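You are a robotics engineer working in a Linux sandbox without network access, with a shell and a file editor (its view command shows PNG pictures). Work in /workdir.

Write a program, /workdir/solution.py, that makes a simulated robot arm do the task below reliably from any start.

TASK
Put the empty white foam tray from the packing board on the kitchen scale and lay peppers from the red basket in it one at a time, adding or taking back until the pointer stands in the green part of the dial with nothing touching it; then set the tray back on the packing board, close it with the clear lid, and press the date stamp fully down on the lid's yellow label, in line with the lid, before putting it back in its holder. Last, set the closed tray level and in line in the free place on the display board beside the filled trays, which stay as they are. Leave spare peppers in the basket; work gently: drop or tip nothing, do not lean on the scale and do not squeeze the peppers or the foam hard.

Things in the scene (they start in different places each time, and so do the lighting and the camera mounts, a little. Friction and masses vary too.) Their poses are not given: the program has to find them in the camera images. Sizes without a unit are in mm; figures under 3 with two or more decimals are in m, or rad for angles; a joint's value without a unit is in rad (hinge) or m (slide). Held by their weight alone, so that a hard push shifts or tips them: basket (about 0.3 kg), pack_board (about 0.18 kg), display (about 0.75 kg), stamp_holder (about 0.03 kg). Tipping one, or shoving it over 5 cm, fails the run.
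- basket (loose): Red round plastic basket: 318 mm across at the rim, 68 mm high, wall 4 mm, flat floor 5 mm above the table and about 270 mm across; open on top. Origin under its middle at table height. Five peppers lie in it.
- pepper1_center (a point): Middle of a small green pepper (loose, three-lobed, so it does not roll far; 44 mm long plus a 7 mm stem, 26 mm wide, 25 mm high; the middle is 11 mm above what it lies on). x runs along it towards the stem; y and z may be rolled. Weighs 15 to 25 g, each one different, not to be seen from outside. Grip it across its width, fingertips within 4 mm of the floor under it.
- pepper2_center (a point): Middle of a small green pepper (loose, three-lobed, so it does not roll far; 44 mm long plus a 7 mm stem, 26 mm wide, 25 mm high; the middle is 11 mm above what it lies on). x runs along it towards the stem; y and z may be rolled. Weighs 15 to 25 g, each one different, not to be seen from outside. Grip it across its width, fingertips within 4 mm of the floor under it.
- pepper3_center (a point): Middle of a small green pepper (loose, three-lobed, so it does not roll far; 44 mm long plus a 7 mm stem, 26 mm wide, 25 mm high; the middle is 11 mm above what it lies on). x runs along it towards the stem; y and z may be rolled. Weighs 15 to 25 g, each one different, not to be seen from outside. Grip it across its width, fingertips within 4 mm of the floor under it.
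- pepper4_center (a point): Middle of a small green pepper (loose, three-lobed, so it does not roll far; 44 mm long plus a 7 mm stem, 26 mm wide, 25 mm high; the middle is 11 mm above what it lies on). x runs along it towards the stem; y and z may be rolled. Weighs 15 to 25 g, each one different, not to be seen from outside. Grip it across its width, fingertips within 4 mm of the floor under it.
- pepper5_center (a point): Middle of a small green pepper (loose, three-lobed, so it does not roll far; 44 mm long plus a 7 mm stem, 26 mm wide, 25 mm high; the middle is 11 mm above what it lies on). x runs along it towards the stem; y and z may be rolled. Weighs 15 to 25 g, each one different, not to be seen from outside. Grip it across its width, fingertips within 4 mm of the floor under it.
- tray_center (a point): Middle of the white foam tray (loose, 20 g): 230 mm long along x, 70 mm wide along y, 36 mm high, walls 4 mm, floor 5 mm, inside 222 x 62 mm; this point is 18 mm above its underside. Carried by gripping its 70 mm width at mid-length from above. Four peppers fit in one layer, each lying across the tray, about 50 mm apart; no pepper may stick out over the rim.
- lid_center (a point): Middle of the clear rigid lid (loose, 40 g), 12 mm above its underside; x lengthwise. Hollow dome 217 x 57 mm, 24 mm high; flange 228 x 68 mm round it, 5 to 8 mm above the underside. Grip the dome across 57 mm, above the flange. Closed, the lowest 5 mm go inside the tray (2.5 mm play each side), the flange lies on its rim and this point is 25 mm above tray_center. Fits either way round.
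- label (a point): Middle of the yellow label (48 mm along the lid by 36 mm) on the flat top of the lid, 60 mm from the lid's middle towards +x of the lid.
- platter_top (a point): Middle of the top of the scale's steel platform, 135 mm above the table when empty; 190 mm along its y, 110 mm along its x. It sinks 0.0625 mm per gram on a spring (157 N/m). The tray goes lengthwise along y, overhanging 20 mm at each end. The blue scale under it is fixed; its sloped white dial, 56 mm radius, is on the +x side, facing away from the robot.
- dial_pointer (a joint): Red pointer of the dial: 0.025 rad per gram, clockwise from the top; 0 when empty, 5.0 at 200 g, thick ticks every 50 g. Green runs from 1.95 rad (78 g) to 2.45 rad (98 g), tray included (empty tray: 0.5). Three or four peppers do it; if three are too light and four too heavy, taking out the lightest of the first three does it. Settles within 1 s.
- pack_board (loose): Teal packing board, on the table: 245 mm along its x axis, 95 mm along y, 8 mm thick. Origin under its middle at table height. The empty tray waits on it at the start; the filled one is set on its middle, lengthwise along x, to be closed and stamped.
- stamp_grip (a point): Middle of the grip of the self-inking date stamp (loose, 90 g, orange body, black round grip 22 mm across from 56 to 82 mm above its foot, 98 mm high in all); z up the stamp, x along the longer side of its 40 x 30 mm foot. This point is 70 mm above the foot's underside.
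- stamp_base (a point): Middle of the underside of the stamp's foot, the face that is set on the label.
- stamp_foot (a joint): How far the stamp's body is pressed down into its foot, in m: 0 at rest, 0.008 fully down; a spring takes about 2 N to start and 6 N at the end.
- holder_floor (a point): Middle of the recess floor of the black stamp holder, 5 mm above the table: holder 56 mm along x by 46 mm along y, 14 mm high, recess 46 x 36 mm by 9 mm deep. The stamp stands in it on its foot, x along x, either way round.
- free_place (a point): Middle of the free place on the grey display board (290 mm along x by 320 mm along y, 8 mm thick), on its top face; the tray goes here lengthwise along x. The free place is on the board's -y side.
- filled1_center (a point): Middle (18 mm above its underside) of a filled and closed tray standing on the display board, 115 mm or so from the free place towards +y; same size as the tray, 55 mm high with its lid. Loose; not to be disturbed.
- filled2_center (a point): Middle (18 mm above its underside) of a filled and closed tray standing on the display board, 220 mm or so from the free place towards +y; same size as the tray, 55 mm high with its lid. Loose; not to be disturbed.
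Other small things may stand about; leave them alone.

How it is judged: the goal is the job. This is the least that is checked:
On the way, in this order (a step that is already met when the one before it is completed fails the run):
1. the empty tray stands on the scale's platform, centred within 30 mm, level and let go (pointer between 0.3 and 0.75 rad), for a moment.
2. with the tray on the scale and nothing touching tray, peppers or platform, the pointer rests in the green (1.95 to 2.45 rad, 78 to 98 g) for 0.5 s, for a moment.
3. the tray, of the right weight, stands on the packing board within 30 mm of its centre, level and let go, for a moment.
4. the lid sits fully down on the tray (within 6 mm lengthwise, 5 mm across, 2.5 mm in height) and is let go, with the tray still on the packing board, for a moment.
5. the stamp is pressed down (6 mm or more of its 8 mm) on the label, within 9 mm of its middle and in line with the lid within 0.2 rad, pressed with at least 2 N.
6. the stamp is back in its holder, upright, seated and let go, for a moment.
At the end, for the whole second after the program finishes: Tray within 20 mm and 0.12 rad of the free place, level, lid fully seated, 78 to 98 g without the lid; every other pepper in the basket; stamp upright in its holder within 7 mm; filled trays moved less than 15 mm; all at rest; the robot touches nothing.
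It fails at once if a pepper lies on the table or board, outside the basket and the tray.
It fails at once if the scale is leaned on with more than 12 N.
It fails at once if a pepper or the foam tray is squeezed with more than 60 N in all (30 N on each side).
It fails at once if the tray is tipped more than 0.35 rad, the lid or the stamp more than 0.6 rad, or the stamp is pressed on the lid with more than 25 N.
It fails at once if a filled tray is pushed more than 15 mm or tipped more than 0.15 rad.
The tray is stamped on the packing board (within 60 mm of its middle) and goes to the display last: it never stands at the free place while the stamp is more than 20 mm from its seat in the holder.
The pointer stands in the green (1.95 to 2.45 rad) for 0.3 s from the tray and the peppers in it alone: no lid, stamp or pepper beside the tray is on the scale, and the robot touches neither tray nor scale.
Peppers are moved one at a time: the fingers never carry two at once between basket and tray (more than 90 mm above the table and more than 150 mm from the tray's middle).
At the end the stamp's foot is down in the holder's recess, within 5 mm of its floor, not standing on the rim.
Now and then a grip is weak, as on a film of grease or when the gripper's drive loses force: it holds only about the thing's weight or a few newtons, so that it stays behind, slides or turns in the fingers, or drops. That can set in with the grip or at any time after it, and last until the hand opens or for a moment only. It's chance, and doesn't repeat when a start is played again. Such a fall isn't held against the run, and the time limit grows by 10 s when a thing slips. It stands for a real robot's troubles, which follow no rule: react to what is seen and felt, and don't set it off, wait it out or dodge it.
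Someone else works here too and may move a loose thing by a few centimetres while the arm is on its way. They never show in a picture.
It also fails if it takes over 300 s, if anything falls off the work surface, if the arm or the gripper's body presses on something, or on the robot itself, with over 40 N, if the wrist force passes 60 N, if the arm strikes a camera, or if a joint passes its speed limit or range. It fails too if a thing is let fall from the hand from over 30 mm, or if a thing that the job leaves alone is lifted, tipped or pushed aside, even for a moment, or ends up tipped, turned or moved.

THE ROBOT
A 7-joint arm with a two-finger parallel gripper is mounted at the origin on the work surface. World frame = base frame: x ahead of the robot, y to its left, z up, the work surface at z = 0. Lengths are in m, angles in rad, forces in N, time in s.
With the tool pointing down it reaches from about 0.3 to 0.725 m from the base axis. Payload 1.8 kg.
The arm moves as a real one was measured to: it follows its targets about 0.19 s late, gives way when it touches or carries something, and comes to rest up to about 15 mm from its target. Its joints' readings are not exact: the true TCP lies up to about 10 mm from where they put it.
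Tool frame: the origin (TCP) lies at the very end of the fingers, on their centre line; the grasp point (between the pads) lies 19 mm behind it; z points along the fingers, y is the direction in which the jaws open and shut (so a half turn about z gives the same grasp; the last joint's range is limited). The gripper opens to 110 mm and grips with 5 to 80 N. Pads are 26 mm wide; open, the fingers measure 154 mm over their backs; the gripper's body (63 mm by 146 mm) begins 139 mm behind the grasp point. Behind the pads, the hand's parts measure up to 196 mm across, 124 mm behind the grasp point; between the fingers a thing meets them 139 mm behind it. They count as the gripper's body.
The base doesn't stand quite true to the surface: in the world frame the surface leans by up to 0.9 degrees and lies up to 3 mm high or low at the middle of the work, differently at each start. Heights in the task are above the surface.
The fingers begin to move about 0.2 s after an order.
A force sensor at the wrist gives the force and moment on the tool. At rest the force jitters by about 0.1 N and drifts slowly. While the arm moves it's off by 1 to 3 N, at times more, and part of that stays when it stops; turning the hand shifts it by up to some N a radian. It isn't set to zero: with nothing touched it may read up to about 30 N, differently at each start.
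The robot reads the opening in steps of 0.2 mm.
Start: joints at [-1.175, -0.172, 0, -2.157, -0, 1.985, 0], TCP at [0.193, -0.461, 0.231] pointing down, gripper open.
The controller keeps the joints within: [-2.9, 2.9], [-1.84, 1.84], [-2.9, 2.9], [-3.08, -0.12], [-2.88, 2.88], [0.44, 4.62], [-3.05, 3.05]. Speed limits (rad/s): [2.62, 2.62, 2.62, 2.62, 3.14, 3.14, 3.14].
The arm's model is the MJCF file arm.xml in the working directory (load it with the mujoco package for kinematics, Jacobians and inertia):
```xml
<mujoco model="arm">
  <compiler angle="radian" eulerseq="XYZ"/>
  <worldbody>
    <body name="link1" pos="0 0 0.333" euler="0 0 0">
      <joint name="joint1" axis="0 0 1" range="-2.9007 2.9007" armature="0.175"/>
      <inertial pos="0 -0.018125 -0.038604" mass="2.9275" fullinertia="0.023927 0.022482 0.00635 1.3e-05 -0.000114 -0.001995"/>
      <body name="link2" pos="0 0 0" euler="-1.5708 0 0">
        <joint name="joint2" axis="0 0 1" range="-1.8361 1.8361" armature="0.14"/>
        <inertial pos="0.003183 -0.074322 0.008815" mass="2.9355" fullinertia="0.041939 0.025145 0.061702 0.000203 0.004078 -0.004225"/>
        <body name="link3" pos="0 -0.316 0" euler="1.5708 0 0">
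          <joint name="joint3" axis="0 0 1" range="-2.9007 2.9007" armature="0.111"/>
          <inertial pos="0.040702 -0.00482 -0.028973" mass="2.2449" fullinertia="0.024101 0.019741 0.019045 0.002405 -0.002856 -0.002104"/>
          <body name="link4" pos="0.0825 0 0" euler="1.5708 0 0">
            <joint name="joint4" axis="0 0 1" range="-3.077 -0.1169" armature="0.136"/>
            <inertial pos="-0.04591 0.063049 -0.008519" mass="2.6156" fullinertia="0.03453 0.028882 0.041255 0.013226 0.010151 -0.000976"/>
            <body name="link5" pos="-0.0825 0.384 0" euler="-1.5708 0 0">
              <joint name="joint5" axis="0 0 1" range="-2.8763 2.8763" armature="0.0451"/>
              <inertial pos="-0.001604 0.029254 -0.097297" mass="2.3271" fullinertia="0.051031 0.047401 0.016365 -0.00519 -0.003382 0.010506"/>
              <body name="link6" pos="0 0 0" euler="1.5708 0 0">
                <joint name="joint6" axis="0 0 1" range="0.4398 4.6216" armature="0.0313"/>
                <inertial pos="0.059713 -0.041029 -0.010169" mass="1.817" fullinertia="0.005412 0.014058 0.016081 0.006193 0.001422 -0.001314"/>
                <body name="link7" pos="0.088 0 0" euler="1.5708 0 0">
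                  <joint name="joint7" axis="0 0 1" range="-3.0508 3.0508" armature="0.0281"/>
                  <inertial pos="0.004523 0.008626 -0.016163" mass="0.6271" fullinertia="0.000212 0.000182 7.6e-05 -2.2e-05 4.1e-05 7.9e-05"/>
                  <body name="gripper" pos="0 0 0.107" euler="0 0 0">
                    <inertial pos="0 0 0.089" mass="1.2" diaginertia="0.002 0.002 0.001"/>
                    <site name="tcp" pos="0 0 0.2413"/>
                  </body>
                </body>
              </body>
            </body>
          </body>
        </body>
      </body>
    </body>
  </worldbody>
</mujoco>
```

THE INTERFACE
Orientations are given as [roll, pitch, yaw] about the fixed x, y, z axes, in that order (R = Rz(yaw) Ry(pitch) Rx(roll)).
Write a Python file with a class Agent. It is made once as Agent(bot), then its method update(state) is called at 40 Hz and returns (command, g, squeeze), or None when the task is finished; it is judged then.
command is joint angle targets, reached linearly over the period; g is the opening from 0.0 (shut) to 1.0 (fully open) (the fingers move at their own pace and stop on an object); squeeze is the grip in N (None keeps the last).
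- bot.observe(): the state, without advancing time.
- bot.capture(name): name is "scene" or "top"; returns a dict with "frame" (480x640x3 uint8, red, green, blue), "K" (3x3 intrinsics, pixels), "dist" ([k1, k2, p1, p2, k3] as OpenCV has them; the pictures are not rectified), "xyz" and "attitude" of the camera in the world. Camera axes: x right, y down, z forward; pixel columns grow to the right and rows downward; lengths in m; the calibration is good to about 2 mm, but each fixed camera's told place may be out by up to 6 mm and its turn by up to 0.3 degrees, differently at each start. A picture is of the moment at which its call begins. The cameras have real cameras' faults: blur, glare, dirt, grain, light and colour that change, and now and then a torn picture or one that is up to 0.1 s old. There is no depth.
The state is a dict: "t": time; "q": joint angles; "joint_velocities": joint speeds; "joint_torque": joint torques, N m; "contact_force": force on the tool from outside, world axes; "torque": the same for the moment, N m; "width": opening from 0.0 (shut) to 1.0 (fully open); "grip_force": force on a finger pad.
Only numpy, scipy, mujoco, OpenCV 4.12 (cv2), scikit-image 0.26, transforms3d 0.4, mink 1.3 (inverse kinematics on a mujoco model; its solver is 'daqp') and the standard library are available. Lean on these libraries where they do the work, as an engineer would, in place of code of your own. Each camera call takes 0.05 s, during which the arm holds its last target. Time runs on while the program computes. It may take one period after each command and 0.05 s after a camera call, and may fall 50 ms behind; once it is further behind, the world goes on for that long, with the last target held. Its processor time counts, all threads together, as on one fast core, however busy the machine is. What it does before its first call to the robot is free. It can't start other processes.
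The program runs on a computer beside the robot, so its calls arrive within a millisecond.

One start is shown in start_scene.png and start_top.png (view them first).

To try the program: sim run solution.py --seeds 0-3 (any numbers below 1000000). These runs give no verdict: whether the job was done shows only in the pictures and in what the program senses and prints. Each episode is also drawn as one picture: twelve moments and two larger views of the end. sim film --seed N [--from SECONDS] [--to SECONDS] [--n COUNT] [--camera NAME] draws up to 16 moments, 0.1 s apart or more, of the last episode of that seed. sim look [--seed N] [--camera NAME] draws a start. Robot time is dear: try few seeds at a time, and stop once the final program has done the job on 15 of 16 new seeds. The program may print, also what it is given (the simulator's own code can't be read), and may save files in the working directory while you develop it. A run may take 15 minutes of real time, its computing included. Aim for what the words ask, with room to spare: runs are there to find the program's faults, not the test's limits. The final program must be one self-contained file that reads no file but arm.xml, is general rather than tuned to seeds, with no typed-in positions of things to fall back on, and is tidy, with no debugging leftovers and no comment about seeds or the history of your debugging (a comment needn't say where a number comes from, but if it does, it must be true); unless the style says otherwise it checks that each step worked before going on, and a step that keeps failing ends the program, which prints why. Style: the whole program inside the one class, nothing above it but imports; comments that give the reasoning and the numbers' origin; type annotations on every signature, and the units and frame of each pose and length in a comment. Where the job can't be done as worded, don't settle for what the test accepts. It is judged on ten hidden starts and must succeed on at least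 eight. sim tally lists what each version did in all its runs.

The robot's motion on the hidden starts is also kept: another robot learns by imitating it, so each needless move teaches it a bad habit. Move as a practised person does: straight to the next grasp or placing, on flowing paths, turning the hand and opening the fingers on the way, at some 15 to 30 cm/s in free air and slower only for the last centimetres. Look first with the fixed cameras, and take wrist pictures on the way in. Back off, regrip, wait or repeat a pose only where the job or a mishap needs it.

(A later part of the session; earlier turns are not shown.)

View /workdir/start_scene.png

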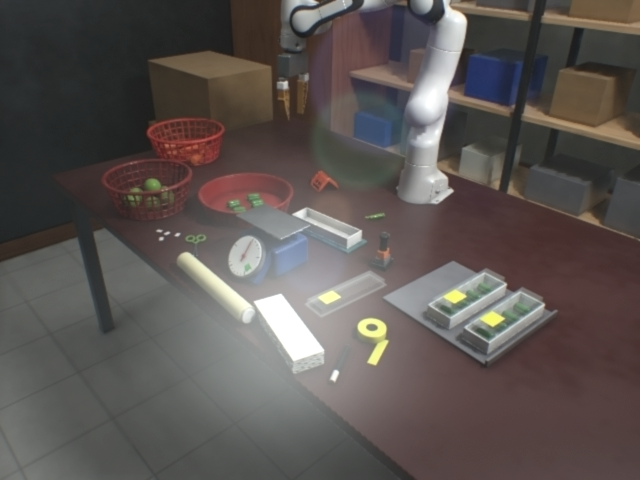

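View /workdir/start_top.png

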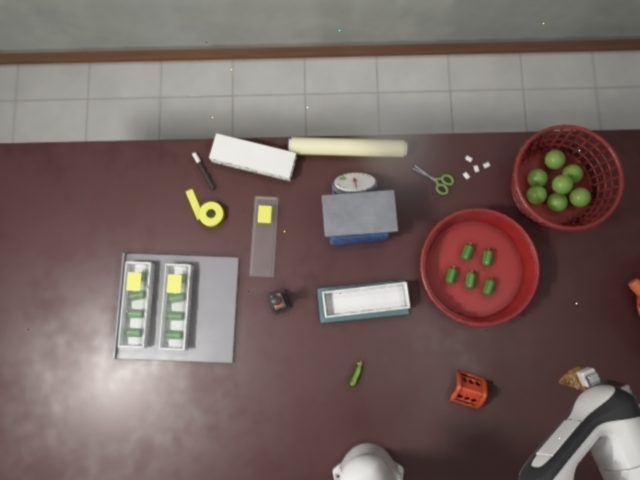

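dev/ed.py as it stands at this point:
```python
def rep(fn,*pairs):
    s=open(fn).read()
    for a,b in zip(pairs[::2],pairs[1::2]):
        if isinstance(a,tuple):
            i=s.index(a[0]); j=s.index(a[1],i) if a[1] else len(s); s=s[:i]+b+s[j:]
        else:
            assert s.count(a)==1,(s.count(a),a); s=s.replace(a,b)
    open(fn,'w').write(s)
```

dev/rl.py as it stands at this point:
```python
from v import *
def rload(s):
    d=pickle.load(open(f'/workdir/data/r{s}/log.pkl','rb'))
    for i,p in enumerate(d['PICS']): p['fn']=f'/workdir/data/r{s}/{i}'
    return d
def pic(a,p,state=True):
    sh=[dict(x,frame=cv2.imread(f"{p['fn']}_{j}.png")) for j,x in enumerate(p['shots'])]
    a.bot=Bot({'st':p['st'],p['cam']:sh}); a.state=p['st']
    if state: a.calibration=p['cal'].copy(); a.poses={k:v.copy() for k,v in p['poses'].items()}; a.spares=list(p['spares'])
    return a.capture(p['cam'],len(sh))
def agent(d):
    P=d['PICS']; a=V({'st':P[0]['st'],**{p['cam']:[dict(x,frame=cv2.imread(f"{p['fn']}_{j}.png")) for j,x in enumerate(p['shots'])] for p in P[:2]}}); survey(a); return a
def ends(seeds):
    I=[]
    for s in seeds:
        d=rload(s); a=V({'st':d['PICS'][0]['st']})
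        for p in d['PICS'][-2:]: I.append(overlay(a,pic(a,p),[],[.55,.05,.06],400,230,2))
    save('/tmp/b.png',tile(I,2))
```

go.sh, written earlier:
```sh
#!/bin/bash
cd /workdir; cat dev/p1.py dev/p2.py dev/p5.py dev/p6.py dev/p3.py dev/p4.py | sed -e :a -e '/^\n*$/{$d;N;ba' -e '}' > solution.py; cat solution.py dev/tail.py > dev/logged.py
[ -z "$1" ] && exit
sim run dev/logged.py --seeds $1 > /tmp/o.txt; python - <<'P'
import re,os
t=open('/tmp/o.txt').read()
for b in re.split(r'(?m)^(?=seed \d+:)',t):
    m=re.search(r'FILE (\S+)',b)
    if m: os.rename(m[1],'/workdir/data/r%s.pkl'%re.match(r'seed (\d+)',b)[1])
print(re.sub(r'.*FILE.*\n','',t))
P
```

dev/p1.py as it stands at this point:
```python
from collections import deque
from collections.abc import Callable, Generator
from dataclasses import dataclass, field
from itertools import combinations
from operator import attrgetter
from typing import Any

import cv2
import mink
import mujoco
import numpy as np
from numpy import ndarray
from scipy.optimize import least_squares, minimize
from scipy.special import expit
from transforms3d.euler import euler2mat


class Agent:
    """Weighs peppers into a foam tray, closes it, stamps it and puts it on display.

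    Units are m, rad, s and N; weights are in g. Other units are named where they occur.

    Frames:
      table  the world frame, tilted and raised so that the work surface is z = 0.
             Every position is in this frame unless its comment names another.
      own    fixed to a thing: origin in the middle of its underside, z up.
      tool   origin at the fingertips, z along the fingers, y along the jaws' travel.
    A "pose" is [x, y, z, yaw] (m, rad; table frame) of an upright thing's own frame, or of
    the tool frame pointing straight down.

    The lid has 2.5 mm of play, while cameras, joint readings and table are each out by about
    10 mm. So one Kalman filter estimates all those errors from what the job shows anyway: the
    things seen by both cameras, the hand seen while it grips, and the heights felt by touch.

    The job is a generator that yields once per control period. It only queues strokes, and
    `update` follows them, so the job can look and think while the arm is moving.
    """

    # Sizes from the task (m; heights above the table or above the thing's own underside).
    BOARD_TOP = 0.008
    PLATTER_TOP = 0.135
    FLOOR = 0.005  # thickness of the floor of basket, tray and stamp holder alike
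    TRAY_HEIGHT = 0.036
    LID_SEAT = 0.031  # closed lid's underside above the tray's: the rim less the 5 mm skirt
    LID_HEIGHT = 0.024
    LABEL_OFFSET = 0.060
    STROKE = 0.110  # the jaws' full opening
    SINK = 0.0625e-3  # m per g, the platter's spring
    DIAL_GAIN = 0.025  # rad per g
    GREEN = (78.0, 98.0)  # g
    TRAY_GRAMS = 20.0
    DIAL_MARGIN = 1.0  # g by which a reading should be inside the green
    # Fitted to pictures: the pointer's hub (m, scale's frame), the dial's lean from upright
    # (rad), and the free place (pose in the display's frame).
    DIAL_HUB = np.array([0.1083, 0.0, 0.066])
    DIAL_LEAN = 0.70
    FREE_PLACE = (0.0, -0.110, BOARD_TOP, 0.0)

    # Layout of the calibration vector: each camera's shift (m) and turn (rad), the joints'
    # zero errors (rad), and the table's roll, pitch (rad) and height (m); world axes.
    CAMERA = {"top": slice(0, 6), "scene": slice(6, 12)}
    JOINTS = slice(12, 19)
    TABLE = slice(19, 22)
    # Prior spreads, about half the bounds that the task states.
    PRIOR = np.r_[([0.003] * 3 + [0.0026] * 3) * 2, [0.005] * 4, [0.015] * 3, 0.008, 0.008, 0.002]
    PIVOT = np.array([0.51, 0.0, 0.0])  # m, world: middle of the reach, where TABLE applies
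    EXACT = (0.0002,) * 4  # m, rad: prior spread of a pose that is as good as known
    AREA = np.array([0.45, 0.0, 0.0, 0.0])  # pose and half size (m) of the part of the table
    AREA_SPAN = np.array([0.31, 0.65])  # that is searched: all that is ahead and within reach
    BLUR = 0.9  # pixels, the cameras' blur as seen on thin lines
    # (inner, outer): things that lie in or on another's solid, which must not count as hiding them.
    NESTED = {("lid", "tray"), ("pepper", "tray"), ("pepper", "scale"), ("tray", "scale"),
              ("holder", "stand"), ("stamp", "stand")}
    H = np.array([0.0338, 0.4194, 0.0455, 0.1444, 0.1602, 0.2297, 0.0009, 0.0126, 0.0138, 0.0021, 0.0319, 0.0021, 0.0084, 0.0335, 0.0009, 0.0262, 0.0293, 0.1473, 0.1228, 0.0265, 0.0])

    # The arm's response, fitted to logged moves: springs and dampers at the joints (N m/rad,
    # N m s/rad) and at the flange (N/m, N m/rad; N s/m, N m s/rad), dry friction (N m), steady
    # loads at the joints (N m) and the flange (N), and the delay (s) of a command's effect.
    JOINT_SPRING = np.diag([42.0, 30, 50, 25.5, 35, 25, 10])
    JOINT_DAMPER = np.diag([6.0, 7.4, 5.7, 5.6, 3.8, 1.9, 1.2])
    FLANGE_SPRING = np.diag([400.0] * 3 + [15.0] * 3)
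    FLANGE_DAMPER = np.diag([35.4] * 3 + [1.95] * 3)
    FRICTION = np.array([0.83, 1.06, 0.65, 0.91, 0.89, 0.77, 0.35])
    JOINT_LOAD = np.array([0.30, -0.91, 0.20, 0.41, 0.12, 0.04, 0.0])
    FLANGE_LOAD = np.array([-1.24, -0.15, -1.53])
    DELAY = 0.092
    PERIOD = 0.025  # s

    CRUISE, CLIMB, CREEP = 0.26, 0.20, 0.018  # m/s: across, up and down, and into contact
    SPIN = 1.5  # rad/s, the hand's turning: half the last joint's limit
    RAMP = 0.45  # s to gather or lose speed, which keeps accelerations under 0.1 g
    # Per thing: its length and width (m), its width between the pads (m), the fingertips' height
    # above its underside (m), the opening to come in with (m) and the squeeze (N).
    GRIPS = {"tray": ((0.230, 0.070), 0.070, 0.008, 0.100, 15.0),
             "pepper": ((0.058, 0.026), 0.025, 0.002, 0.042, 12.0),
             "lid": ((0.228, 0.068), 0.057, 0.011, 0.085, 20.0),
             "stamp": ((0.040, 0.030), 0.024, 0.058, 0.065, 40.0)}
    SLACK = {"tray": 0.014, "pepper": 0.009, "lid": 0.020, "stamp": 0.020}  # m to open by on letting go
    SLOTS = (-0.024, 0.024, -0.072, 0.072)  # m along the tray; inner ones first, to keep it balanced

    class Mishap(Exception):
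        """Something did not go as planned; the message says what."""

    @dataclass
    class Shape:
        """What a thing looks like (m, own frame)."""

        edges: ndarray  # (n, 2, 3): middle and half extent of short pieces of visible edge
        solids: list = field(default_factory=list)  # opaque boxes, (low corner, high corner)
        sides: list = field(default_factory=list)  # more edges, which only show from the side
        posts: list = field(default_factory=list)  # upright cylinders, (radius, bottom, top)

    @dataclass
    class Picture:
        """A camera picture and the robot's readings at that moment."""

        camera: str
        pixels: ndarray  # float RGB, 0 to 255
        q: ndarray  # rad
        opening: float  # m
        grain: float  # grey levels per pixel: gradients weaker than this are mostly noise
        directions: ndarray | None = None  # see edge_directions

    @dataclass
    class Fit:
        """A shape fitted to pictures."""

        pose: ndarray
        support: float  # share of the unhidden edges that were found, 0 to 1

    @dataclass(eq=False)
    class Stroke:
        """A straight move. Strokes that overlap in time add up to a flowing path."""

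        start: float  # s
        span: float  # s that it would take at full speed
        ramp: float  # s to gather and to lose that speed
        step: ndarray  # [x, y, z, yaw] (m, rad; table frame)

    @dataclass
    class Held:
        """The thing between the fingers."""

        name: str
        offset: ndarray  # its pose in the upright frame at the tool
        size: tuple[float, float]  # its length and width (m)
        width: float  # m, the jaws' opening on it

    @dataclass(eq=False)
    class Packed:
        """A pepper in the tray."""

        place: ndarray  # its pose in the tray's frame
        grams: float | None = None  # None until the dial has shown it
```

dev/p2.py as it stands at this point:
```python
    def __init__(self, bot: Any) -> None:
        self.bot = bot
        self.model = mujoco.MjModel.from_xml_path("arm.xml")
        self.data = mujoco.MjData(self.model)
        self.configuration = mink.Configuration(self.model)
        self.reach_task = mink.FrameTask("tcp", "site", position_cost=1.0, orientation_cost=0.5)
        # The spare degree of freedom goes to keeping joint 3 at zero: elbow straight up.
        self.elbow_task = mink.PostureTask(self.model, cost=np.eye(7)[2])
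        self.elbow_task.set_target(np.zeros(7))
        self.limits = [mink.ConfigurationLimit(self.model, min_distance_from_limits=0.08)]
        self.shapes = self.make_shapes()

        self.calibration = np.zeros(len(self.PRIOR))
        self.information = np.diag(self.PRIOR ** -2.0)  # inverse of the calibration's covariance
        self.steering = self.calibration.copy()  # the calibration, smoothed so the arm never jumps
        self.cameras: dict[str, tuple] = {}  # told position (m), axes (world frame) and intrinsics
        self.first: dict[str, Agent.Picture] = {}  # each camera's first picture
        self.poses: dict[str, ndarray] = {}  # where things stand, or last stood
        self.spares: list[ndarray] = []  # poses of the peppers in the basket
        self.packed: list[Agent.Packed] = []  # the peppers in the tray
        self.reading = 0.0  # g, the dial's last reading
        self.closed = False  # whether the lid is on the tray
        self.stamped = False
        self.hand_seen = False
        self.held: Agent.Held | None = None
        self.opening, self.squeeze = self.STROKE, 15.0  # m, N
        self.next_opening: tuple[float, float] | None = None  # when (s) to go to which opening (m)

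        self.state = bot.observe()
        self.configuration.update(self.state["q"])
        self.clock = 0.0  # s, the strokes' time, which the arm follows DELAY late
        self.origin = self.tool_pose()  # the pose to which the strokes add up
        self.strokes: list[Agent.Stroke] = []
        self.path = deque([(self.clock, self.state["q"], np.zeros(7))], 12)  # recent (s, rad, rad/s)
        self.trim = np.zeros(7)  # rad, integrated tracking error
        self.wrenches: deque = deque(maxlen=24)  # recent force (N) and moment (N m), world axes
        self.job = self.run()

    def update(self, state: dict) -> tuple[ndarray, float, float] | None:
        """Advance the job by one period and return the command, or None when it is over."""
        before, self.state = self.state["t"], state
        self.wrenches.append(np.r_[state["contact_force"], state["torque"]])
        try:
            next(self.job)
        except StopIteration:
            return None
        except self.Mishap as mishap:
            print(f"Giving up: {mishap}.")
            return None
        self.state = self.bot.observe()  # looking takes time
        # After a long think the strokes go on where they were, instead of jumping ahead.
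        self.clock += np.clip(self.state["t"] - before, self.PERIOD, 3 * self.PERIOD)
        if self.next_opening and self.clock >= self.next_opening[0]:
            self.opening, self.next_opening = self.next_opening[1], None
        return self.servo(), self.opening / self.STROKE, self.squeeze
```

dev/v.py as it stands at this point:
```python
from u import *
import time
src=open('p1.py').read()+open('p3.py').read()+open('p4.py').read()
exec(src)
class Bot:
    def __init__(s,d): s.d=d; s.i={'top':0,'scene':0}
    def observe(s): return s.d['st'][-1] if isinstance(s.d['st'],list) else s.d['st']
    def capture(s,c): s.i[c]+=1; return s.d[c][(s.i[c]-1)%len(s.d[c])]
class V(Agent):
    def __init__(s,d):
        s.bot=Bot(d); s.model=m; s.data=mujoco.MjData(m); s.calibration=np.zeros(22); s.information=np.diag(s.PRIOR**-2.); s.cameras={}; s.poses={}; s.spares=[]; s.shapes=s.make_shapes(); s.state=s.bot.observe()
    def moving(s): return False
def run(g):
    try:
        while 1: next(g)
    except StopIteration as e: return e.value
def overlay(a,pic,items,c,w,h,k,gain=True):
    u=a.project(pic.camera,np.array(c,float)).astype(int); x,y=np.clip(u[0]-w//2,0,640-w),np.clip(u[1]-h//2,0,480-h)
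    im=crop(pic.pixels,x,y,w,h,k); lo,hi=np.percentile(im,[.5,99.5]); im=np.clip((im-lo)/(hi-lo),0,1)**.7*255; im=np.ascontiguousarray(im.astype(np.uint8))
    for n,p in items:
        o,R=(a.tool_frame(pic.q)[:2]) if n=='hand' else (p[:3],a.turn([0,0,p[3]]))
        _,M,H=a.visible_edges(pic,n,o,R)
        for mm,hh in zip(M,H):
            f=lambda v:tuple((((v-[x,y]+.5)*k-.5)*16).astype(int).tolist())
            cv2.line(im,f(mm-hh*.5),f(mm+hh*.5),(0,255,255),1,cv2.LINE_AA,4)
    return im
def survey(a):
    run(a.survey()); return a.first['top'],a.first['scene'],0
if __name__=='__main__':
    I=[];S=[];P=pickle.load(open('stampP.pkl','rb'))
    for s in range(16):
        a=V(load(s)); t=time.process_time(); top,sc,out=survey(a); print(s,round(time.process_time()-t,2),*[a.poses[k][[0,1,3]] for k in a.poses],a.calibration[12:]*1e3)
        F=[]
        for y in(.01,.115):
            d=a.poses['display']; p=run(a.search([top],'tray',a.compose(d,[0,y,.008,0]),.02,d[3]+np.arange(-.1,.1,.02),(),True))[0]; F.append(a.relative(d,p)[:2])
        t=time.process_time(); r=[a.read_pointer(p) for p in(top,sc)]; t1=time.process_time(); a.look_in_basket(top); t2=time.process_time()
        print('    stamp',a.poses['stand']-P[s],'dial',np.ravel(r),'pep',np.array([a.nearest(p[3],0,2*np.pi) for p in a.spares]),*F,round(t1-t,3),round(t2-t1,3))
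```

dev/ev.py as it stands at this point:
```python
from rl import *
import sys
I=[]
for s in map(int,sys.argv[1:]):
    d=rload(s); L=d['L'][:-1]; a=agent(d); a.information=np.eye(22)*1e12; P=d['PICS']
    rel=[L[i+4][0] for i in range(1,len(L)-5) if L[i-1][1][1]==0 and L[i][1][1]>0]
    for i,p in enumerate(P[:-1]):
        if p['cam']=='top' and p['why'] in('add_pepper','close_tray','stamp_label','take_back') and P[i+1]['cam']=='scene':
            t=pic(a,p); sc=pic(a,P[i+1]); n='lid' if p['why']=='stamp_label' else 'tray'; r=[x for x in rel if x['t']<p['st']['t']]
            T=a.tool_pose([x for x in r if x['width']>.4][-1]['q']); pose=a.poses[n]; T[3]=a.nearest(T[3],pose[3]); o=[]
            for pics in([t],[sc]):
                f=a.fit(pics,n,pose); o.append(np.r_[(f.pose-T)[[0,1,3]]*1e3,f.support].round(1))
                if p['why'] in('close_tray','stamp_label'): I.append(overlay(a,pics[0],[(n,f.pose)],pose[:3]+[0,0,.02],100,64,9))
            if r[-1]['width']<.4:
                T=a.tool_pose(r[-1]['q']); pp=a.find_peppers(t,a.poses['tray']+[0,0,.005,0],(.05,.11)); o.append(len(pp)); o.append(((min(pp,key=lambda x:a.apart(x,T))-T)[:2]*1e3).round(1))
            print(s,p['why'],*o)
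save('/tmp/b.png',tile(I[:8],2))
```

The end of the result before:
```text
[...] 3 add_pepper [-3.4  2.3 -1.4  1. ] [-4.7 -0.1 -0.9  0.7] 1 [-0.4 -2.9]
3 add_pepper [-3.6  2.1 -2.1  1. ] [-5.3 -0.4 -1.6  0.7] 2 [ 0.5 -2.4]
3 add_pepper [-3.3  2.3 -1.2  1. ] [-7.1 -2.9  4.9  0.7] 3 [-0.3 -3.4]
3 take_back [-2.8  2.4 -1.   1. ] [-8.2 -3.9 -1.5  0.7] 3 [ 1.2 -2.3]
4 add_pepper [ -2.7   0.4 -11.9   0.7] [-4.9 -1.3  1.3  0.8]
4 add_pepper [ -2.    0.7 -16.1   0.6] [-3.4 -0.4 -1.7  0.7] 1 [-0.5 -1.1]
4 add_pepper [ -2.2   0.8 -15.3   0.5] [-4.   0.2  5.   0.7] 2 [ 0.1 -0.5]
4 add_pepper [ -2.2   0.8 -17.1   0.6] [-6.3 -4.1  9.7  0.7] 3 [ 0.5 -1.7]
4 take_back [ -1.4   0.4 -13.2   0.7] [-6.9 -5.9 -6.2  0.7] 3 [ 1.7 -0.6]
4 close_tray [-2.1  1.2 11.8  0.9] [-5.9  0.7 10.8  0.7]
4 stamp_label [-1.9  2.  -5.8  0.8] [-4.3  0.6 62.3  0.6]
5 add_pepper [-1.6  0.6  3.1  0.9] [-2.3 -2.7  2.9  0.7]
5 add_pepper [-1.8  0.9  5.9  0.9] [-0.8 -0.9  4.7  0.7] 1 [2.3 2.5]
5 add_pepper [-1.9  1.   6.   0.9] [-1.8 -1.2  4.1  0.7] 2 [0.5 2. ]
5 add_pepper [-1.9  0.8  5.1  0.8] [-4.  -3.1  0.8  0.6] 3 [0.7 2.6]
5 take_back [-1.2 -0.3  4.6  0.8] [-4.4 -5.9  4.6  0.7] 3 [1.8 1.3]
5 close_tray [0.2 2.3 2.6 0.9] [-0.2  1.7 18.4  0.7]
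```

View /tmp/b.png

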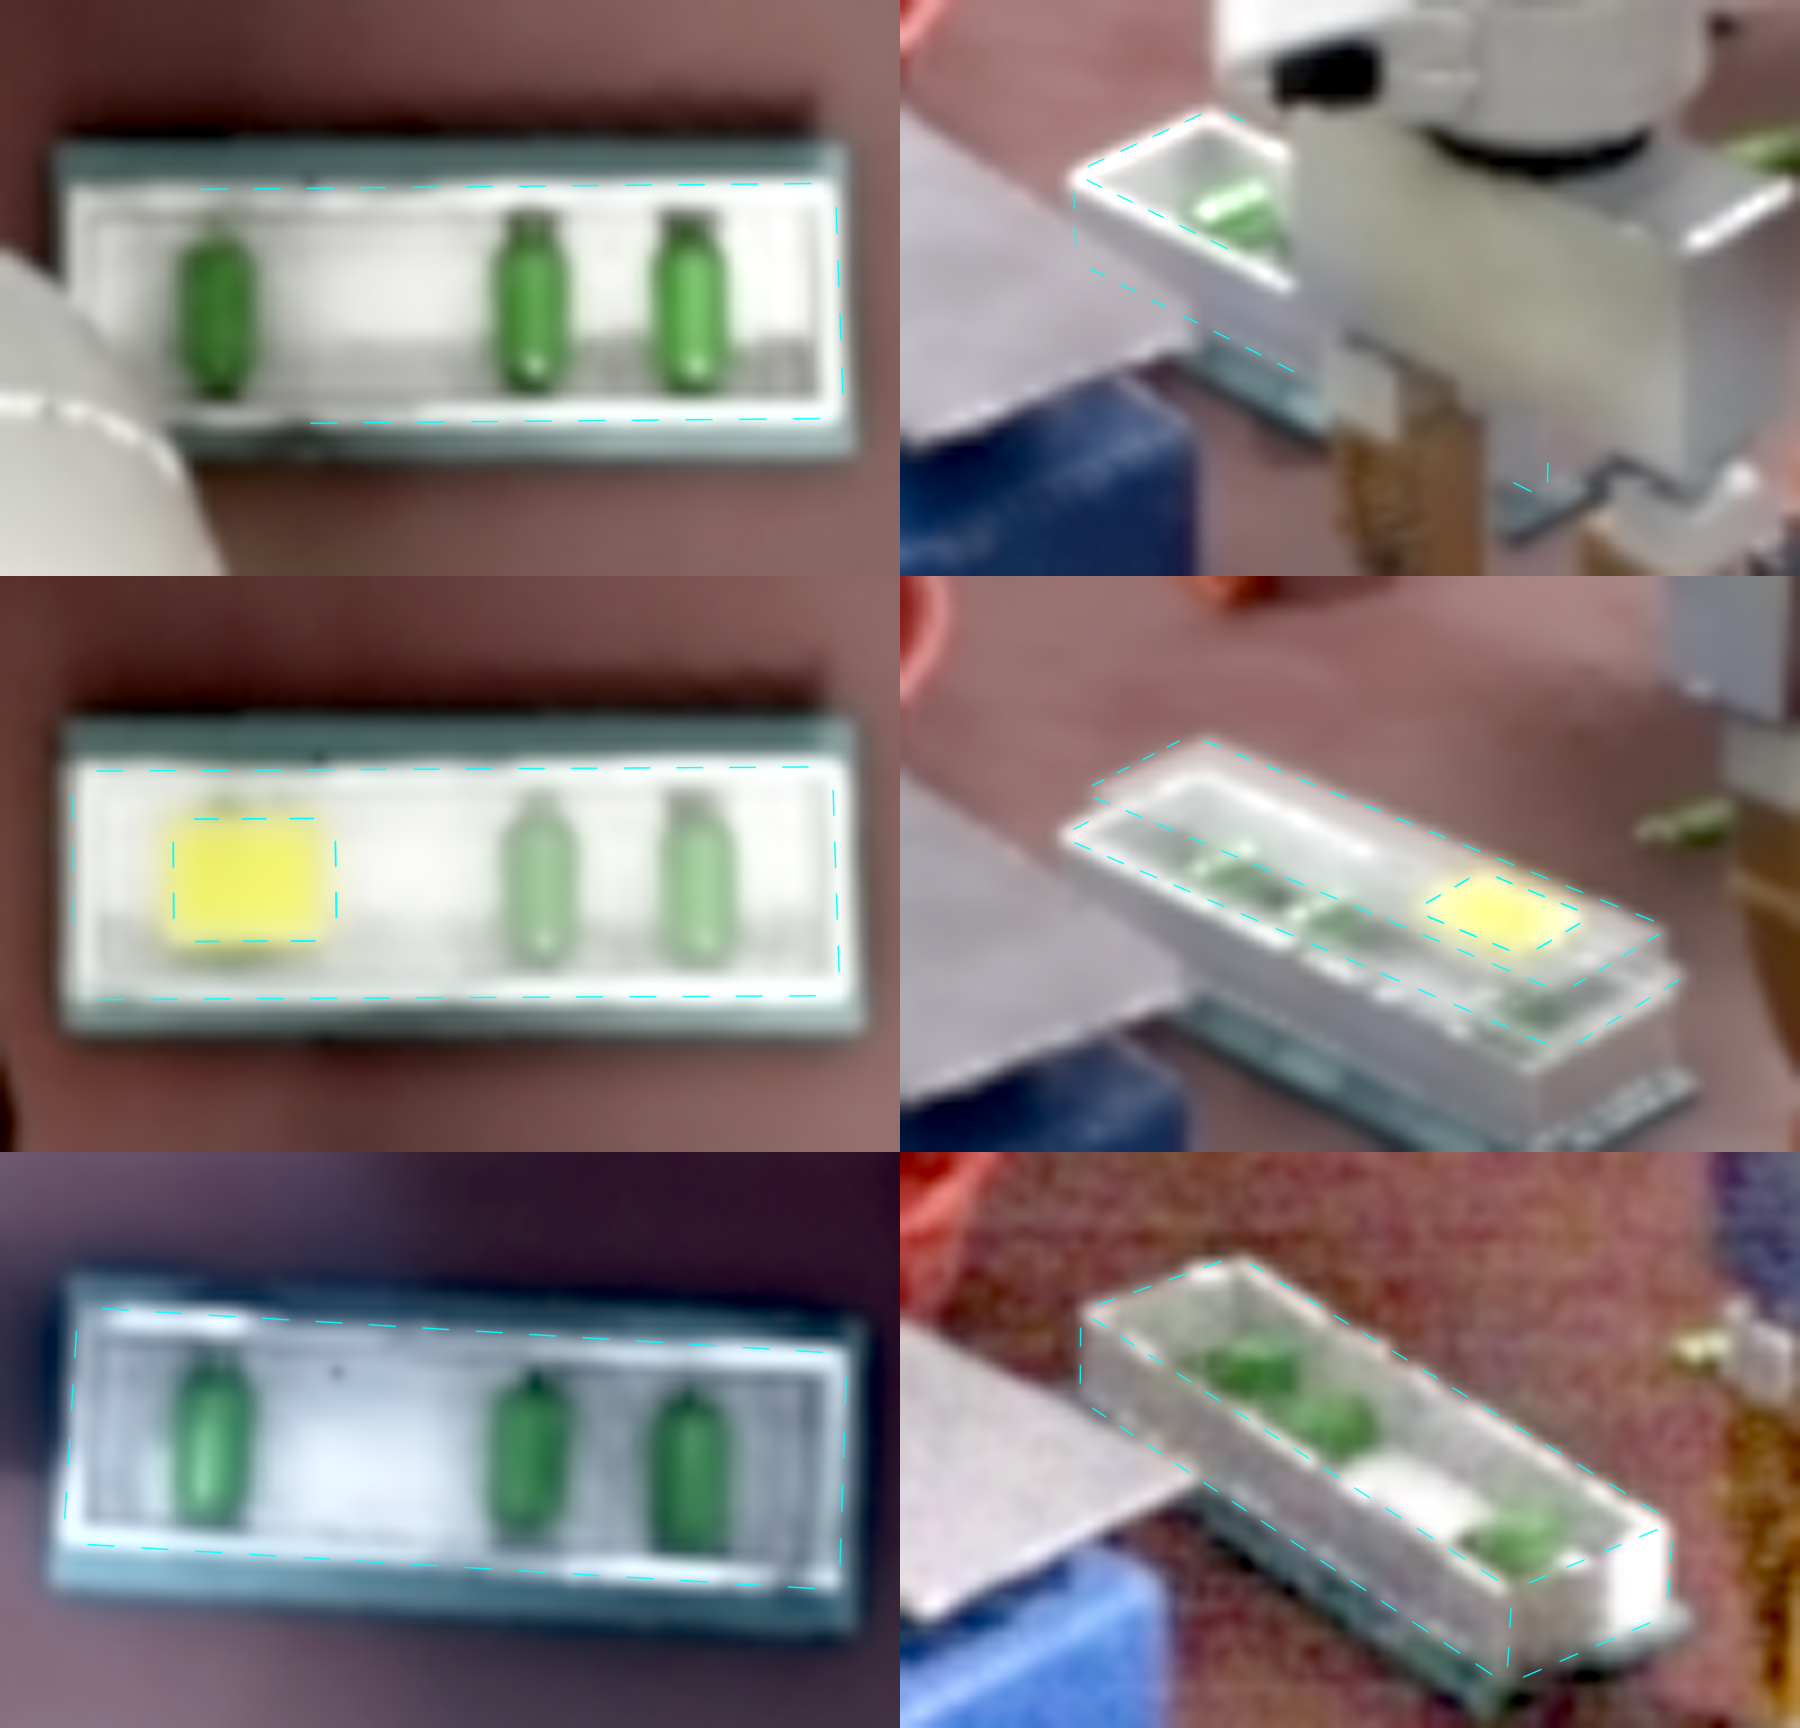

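```bash
cd /workdir/dev; export OMP_NUM_THREADS=1; python - <<'E'
from ed import rep
rep('p1.py',('    H = np.array','\n'),'    H = np.array([0.0337, 0.4184, 0.0469, 0.144, 0.1599, 0.2297, 0.0006, 0.0129, 0.013, 0.0028, 0.0327, 0.0013, 0.0088, 0.0333, 0.0015, 0.0274, 0.0288, 0.1468, 0.1226, 0.0266, 0.0])')
E
./go.sh; cp logged.py probe.py; cat >> probe.py <<'E'
    def run(s):
        yield from s.survey()
        yield from s.pick('tray')
        s.poses['tray'] = yield from s.release()
        P = s.poses
        for n, l in [('board', [0, 0, 0, 0]), ('display', [-.09, -.11, .008, 0]), ('display', [.1, -.11, .008, 0]), ('scale', [-.115, .13, 0, 0]), ('scale', [.04, -.18, 0, 1.57]), ('basket', [.0, -.1, .005, 1.57]), ('basket', [-.1, .0, .005, 0])]:
            g = s.compose(P[n], l)
            if n == 'board': g[0] -= .11
            s.opening = .085 if n == 'board' else .02
            miss, _ = yield from s.touch_down(s.turned_within_reach(g, np.pi), .009)
            for _ in range(8): yield
            s.EV.append('0 TOUCH %r' % ([len(s.PICS), float(g[2])],))
            s.look_at_hand(); print(n, g.round(3), round(miss * 1e3, 1), round((s.tool_pose()[2] - g[2]) * 1e3, 1))
        s.rise(.1); yield from s.arrive()
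E
sed 's#sim run dev/logged.py#sim run dev/probe.py#; s#data/r%s#data/r9%s#' go.sh > gp.sh; bash gp.sh 3-6
```

```text
seed 3: ran (28.92 s, 2.2 s of it while the program computed)
  peaks (forces smoothed over 0.04 s; joint_speed as a share of its limit): {'wrist_N': 9.29, 'joint_speed': 0.52}; upsets: ['lid was moved 25 mm at 4.4 s']
  printed:
    board [ 0.342  0.035 -0.    -1.54 ] -0.7 0.0
    display [ 0.378  0.401  0.008 -0.044] 2.7 -0.3
    display [ 0.568  0.393  0.008 -0.044] 0.8 0.7
    scale [ 0.552  0.175  0.    -0.163] -0.2 0.3
    scale [ 0.655 -0.156  0.     1.407] 0.7 1.4
    basket [ 0.499 -0.439  0.005  1.565] 0.2 0.7
    basket [ 0.4   -0.338  0.005 -0.005] -1.1 -0.6
seed 4: ran (28.87 s, 2.12 s of it while the program computed)
  peaks (forces smoothed over 0.04 s; joint_speed as a share of its limit): {'wrist_N': 9.2, 'joint_speed': 0.52}
  printed:
    board [ 0.338  0.022  0.    -1.558] -1.0 -0.4
    display [0.39  0.406 0.008 0.025] -1.2 0.2
    display [0.58  0.411 0.008 0.025] 0.4 0.6
    scale [ 0.562  0.184 -0.    -0.112] -0.2 0.4
    scale [ 0.681 -0.142 -0.     1.458] 0.8 1.1
    basket [ 0.54  -0.425  0.005  1.565] -0.0 0.1
    basket [ 0.441 -0.324  0.005 -0.005] -1.0 -0.5
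seed 5: ran (29.74 s, 2.29 s of it while the program computed)
  peaks (forces smoothed over 0.04 s; joint_speed as a share of its limit): {'wrist_N': 7.65, 'joint_speed': 0.51}
  printed:
    board [ 0.335  0.017 -0.     1.497] -4.1 -3.7
    display [ 0.348  0.397  0.008 -0.053] -2.0 -1.9
    display [ 0.538  0.387  0.008 -0.053] -0.5 -0.1
    scale [ 0.555  0.159 -0.     0.079] -1.5 -0.8
    scale [ 0.734 -0.138 -0.     1.649] 0.3 0.6
    basket [ 0.536 -0.405  0.005  1.563] -2.2 -1.6
    basket [ 0.436 -0.304  0.005 -0.007] -3.2 -2.6
seed 6: ran (29.39 s, 2.09 s of it while the program computed)
  peaks (forces smoothed over 0.04 s; joint_speed as a share of its limit): {'wrist_N': 8.36, 'joint_speed': 0.51}
  printed:
    board [ 0.345  0.013 -0.    -1.456] -1.8 -1.4
    display [0.348 0.401 0.008 0.058] -1.3 -0.7
    display [0.537 0.412 0.008 0.058] -0.6 0.7
    scale [ 0.552  0.158 -0.    -0.031] -0.9 -0.3
    scale [ 0.697 -0.157 -0.     1.539] -0.6 0.1
    basket [ 0.523 -0.433  0.005  1.565] -2.0 -1.6
    basket [ 0.424 -0.332  0.005 -0.005] -2.8 -2.4
seed 3 drawn, picture: /workdir/pics/film_28_3.png
seed 4 drawn, picture: /workdir/pics/film_28_4.png
seed 5 drawn, picture: /workdir/pics/film_28_5.png
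seed 6 drawn, picture: /workdir/pics/film_28_6.png
4 run
```

```bash
cd /workdir/dev; export OMP_NUM_THREADS=1; python - <<'E'
from ed import rep
rep('p1.py','''    PIVOT =''','''    # The joints' zero errors (rad) as the filter finds them on average on this arm.
    USUAL = np.r_[np.zeros(12), 0.002, 0.007, -0.002, -0.002, 0.021, 0.005, 0.009, np.zeros(3)]
    PIVOT =''','[0.005] * 4, [0.015] * 3','[0.003] * 4, [0.005] * 3')
rep('p2.py','self.calibration = np.zeros(len(self.PRIOR))','self.calibration = self.USUAL.copy()','update(self.state["q"])','update(self.state["q"] + self.steering[self.JOINTS])')
rep('v.py','np.zeros(22)','s.USUAL.copy()')
open('p3.py','a').write('''    def constrain(self, miss: Callable[[], float], spread: float) -> None:
        """Kalman update: the length `miss()` (m) should be zero, give or take `spread` (m)."""
        start, value, slopes = self.calibration, miss(), []
        for nudge in 1e-5 * np.eye(len(start)):
            self.calibration = start + nudge
            slopes.append((miss() - value) / 1e-5)
        self.information = self.information + np.outer(slopes, slopes) / spread ** 2
        self.calibration = start - np.linalg.solve(self.information, slopes) * value / spread ** 2

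''')
E
cat > cal.py <<'E'
from rl import *
def replay(s,touch=False,A=V):
    d=rload(s); P=d['PICS']; a=agent(d); T={eval(e[8:])[0]:eval(e[8:])[1] for e in d['EV'] if 'TOUCH' in e}; pre=[];post=[];Q=[];n=0;tr=[]
    for i,p in enumerate(P):
        if p['why']=='look_at_hand' and p['cam']=='top':
            ps=[pic(a,p,False),pic(a,P[i+1],False)]; q=p['st']['q']; n+=1
            if n==2: qt=q
            if i in T: pre.append(a.tool_pose(q)[2]-T[i]); Q.append((q,T[i]))
            a.fit(ps,'hand',np.zeros(4),True,8 if n==1 else 2,a.EXACT)
            if i in T:
                if touch: a.constrain(lambda:a.tool_pose(q)[2]-T[i],.0002)
                post.append(a.tool_pose(q)[2]-T[i])
    f=a.fit(ps[:1],'tray',a.poses['tray'],slack=3); r=a.relative(a.tool_pose(qt),f.pose)
    print(s,'pre',np.round(np.array(pre)*1e3,1),'final',np.round([(a.tool_pose(q)[2]-z)*1e3 for q,z in Q],1),'tray',np.round([(f.pose-a.tool_pose(qt))[0]*1e3,a.nearest(r[3],0)*1e3],1),np.round(a.calibration[12:]*1e3,1))
    return a
if __name__=='__main__':
  for s in(93,94,95,96): replay(s)
  I=[]
  for s in(93,94,95,96):
    a=replay(s,True); a.information=np.eye(22)*1e12; F=list(a.first.values()); it=[]
    for n in('display','scale','basket','lid','tray','board'):
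        f=a.fit(F[:1],n,a.poses[n],slack=3); g=a.fit(F,n,f.pose,freedom=(.01,.01,.01,.2)); print('   ',n,np.round((g.pose-f.pose)*1e3,1),end=''); it.append((n,f.pose))
    print(); I.append(overlay(a,F[1],it,[.55,.1,.03],380,190,5))
  save('/tmp/b.png',tile(I[1:3],1))
E
python cal.py
```

View /tmp/b.png

```text
93 pre [ 0.3  2.4  1.   0.4  1.2  0.8 -0.5] final [-1.2 -1.2  0.3  0.   1.   0.5 -0.6] tray [ 0.1 -1.9] [ 2.2  7.8 -0.6 -1.5 23.3  3.7  5.8  5.  -9.1 -4.2]
94 pre [-0.4 -0.9  1.   0.4  1.3  0.6 -0.3] final [-0.6 -0.6  0.2 -0.   0.6 -0.1 -0.5] tray [ 0.2 -0.4] [-0.2  9.7  0.8 -3.4 22.   9.8  6.2 -2.7 13.1  3. ]
95 pre [-3.  -1.7 -0.2 -0.9  0.6 -1.9 -2.7] final [-3.  -1.7  0.1 -0.7  0.6 -1.8 -2.7] tray [-0.9 -0.1] [ 0.1  7.3  0.1 -1.4 23.4  5.6  9.3 10.5  8.  -0.5]
96 pre [-1.2 -0.7  0.2 -0.3 -0.1 -1.5 -2.2] final [-1.9 -0.9  0.3 -0.5 -0.2 -1.9 -2.4] tray [ 0.  -0.4] [ 3.5  8.5 -1.1 -1.9 20.4  5.7  9.9 -0.1 15.8  3.8]
93 pre [ 0.3  2.3  1.4  0.2  0.2 -0.3 -0.4] final [ 0.  -0.3  0.2  0.   0.2  0.1 -0.2] tray [-0.  -2.1] [  2.1   9.8  -1.2  -1.4  22.1   7.1   6.4   4.3 -13.2  -5.1]
    display [ 0.1 -0.5 -0.8 -1.5]    scale [-0.1  0.2  0.1 -0.6]    basket [ 0.1 -0.3 -0.7  0.1]    lid [-0.2  0.1 -0.2 -0.7]    tray [-0.1  0.   2.   0.5]    board [-0.   0.1 -1.1 -0.3]
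94 pre [-0.4 -0.5  0.9  0.1  0.5 -0.4 -0.2] final [ 0.1 -0.2  0.1 -0.1  0.3 -0.  -0.2] tray [ 0.3 -0.5] [-0.3 10.   0.5 -3.6 21.4 11.1  6.4 -2.7 10.6  2.7]
    display [ 0.2  0.5 -0.1 -1.1]    scale [ 0.2 -0.1 -0.6 -0. ]    basket [ 0.  -0.   0.3 -0. ]    lid [-0.4 -0.   1.  -1.1]    tray [ 0.1 -0.2  0.   3. ]    board [ 0.1 -0.1 -1.   0.5]
95 pre [-3.   1.6  1.1  0.   0.2 -0.9 -0.4] final [-0.1 -0.2  0.1 -0.   0.4 -0.1 -0.3] tray [-1.3 -0.6] [-0.8  9.5  0.2 -1.9 23.5 10.4  8.4 12.6  1.7 -2.7]
    display [ 0.3  0.1 -0.1 -0.4]    scale [-0.4  0.2  0.4 -1.7]    basket [ 0.  -0.1  0.3 -0.3]    lid [-0.3  0.1 -0.3 -0. ]    tray [ 0.2 -0.5  1.1 -0. ]    board [-0.2  0.4 -1.1 -0.3]
96 pre [-1.2  0.8  0.5 -0.1 -0.2 -0.7 -0.4] final [-0.  -0.1  0.1 -0.   0.2 -0.1 -0.3] tray [-0.2 -0.7] [ 3.2  9.6 -1.  -2.3 20.5  8.3  9.4  2.2 11.8  2.3]
    display [ 0.1  0.3 -0.1 -1.4]    scale [-0.1  0.1 -0.1  0.7]    basket [-0.1  0.1  0.7  0. ]    lid [-0.1 -0.2  0.7 -0.6]    tray [ 0.3 -0.7  0.8  0.9]    board [ 0.1 -0.1  0.3 -0.2]
```

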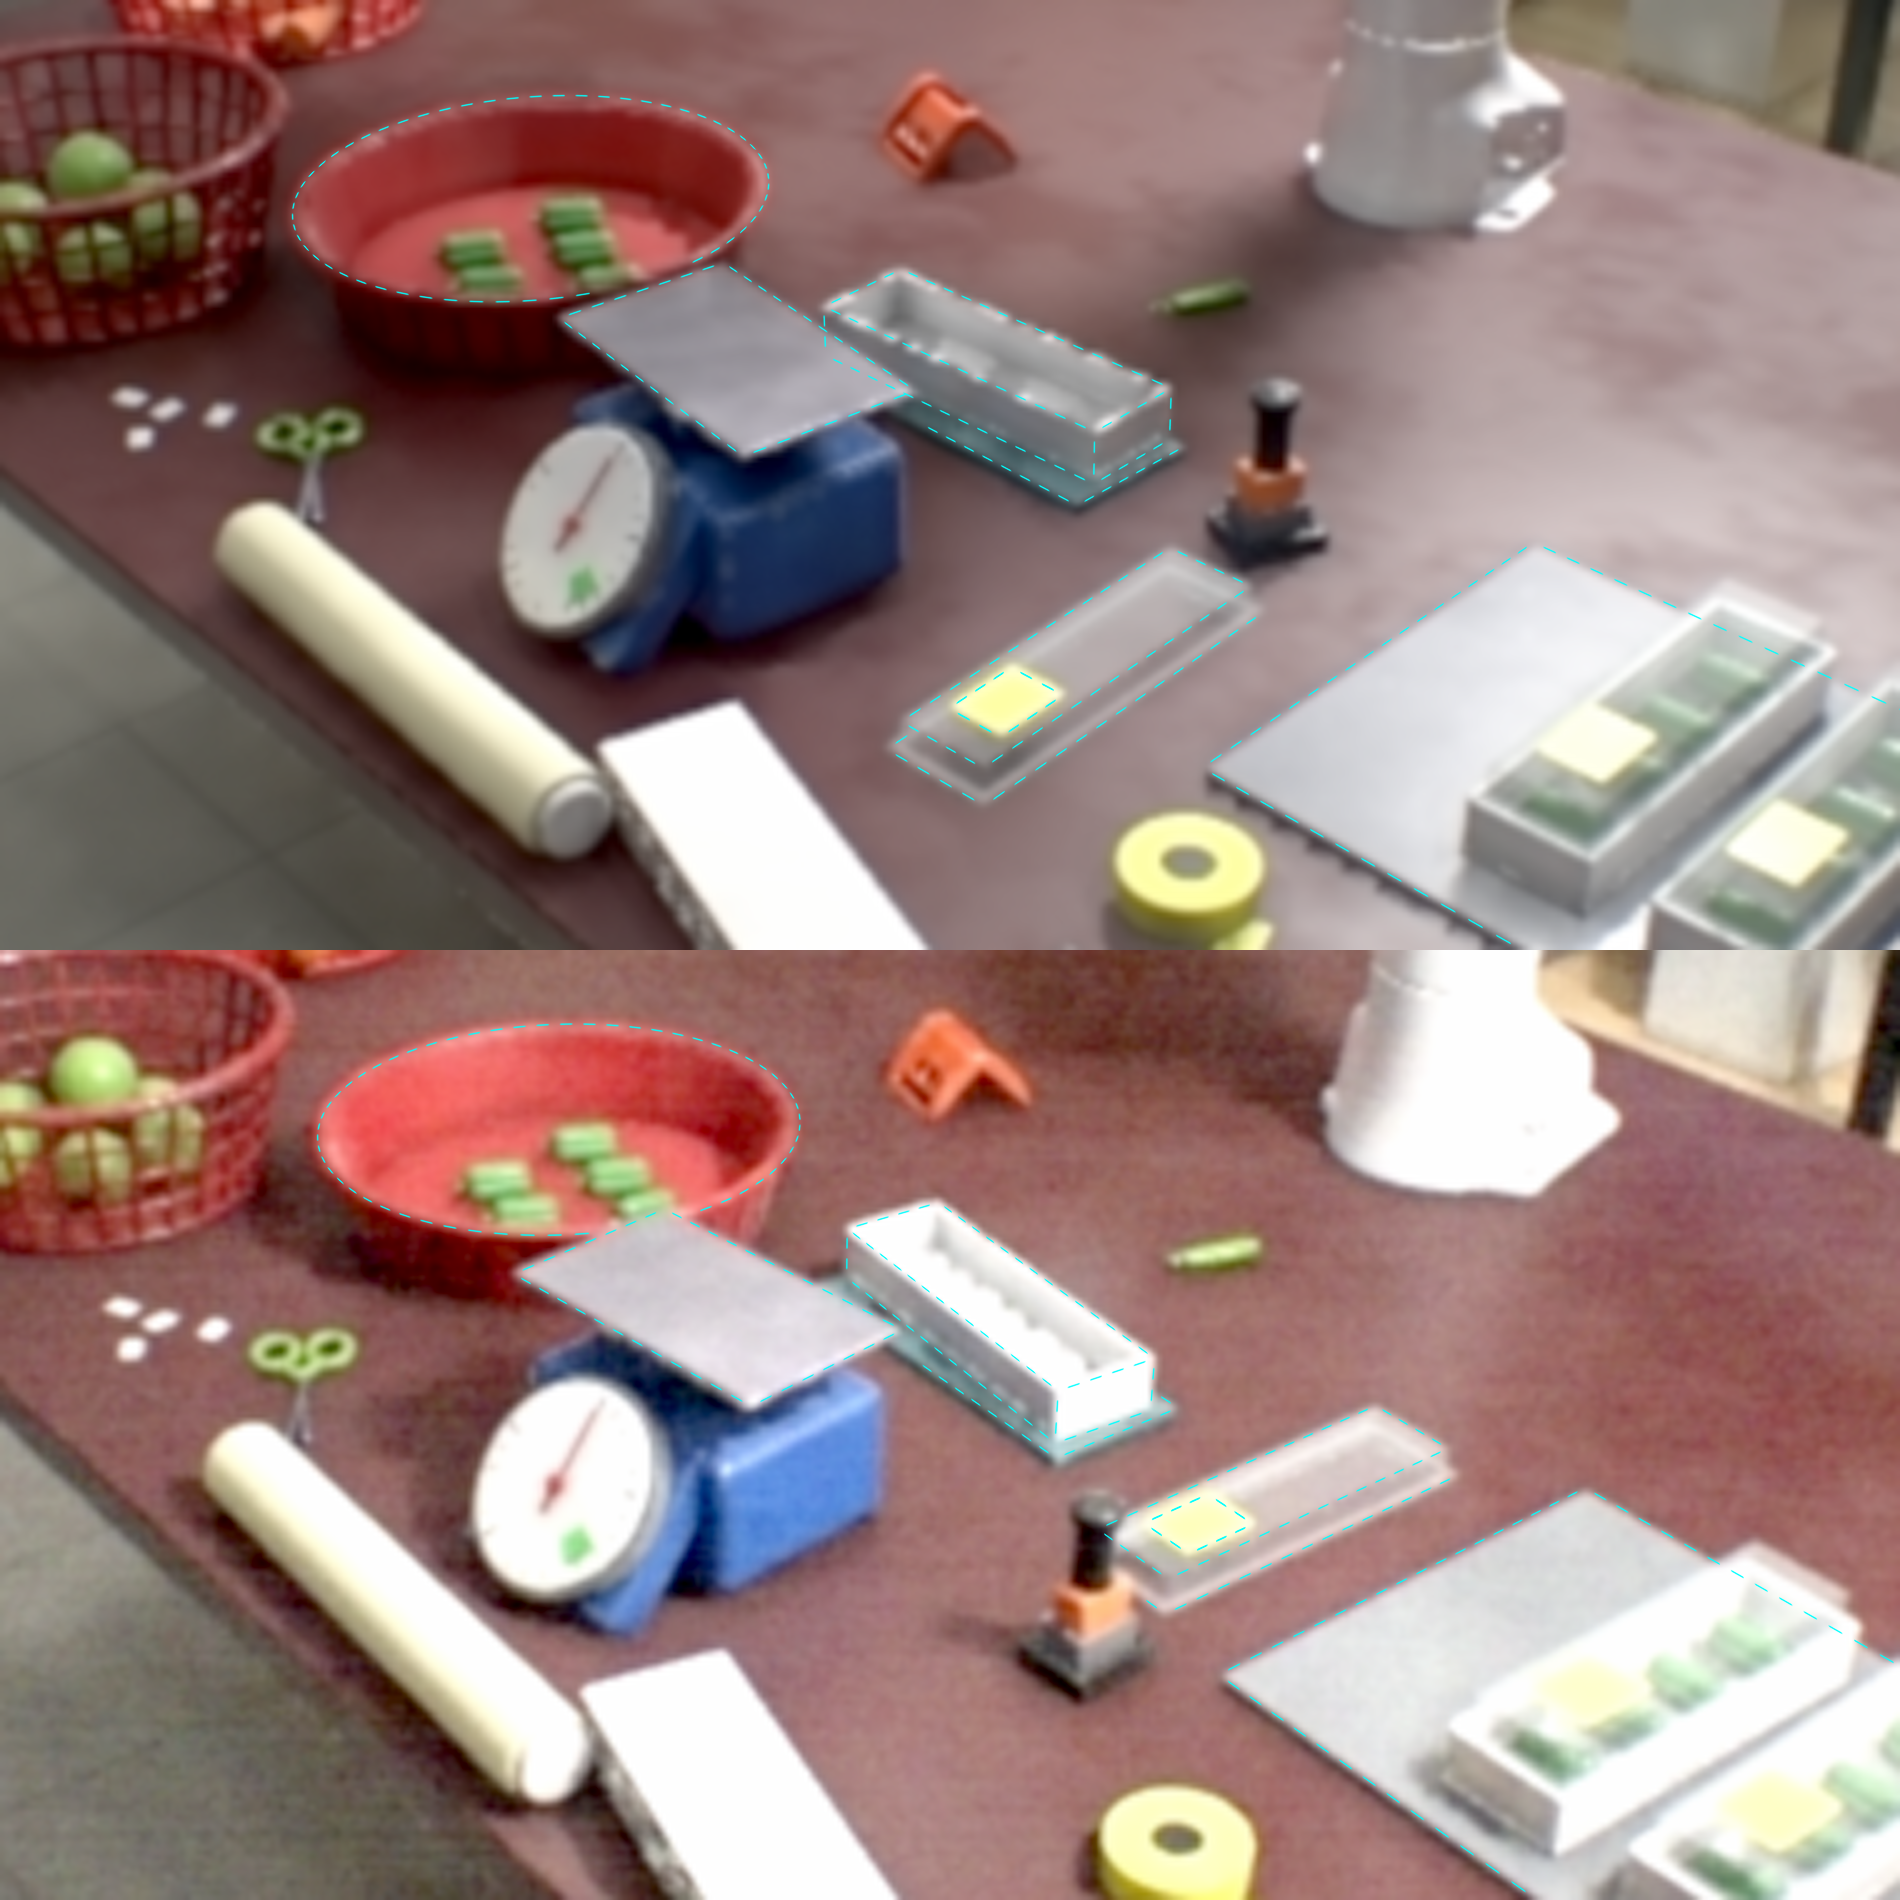

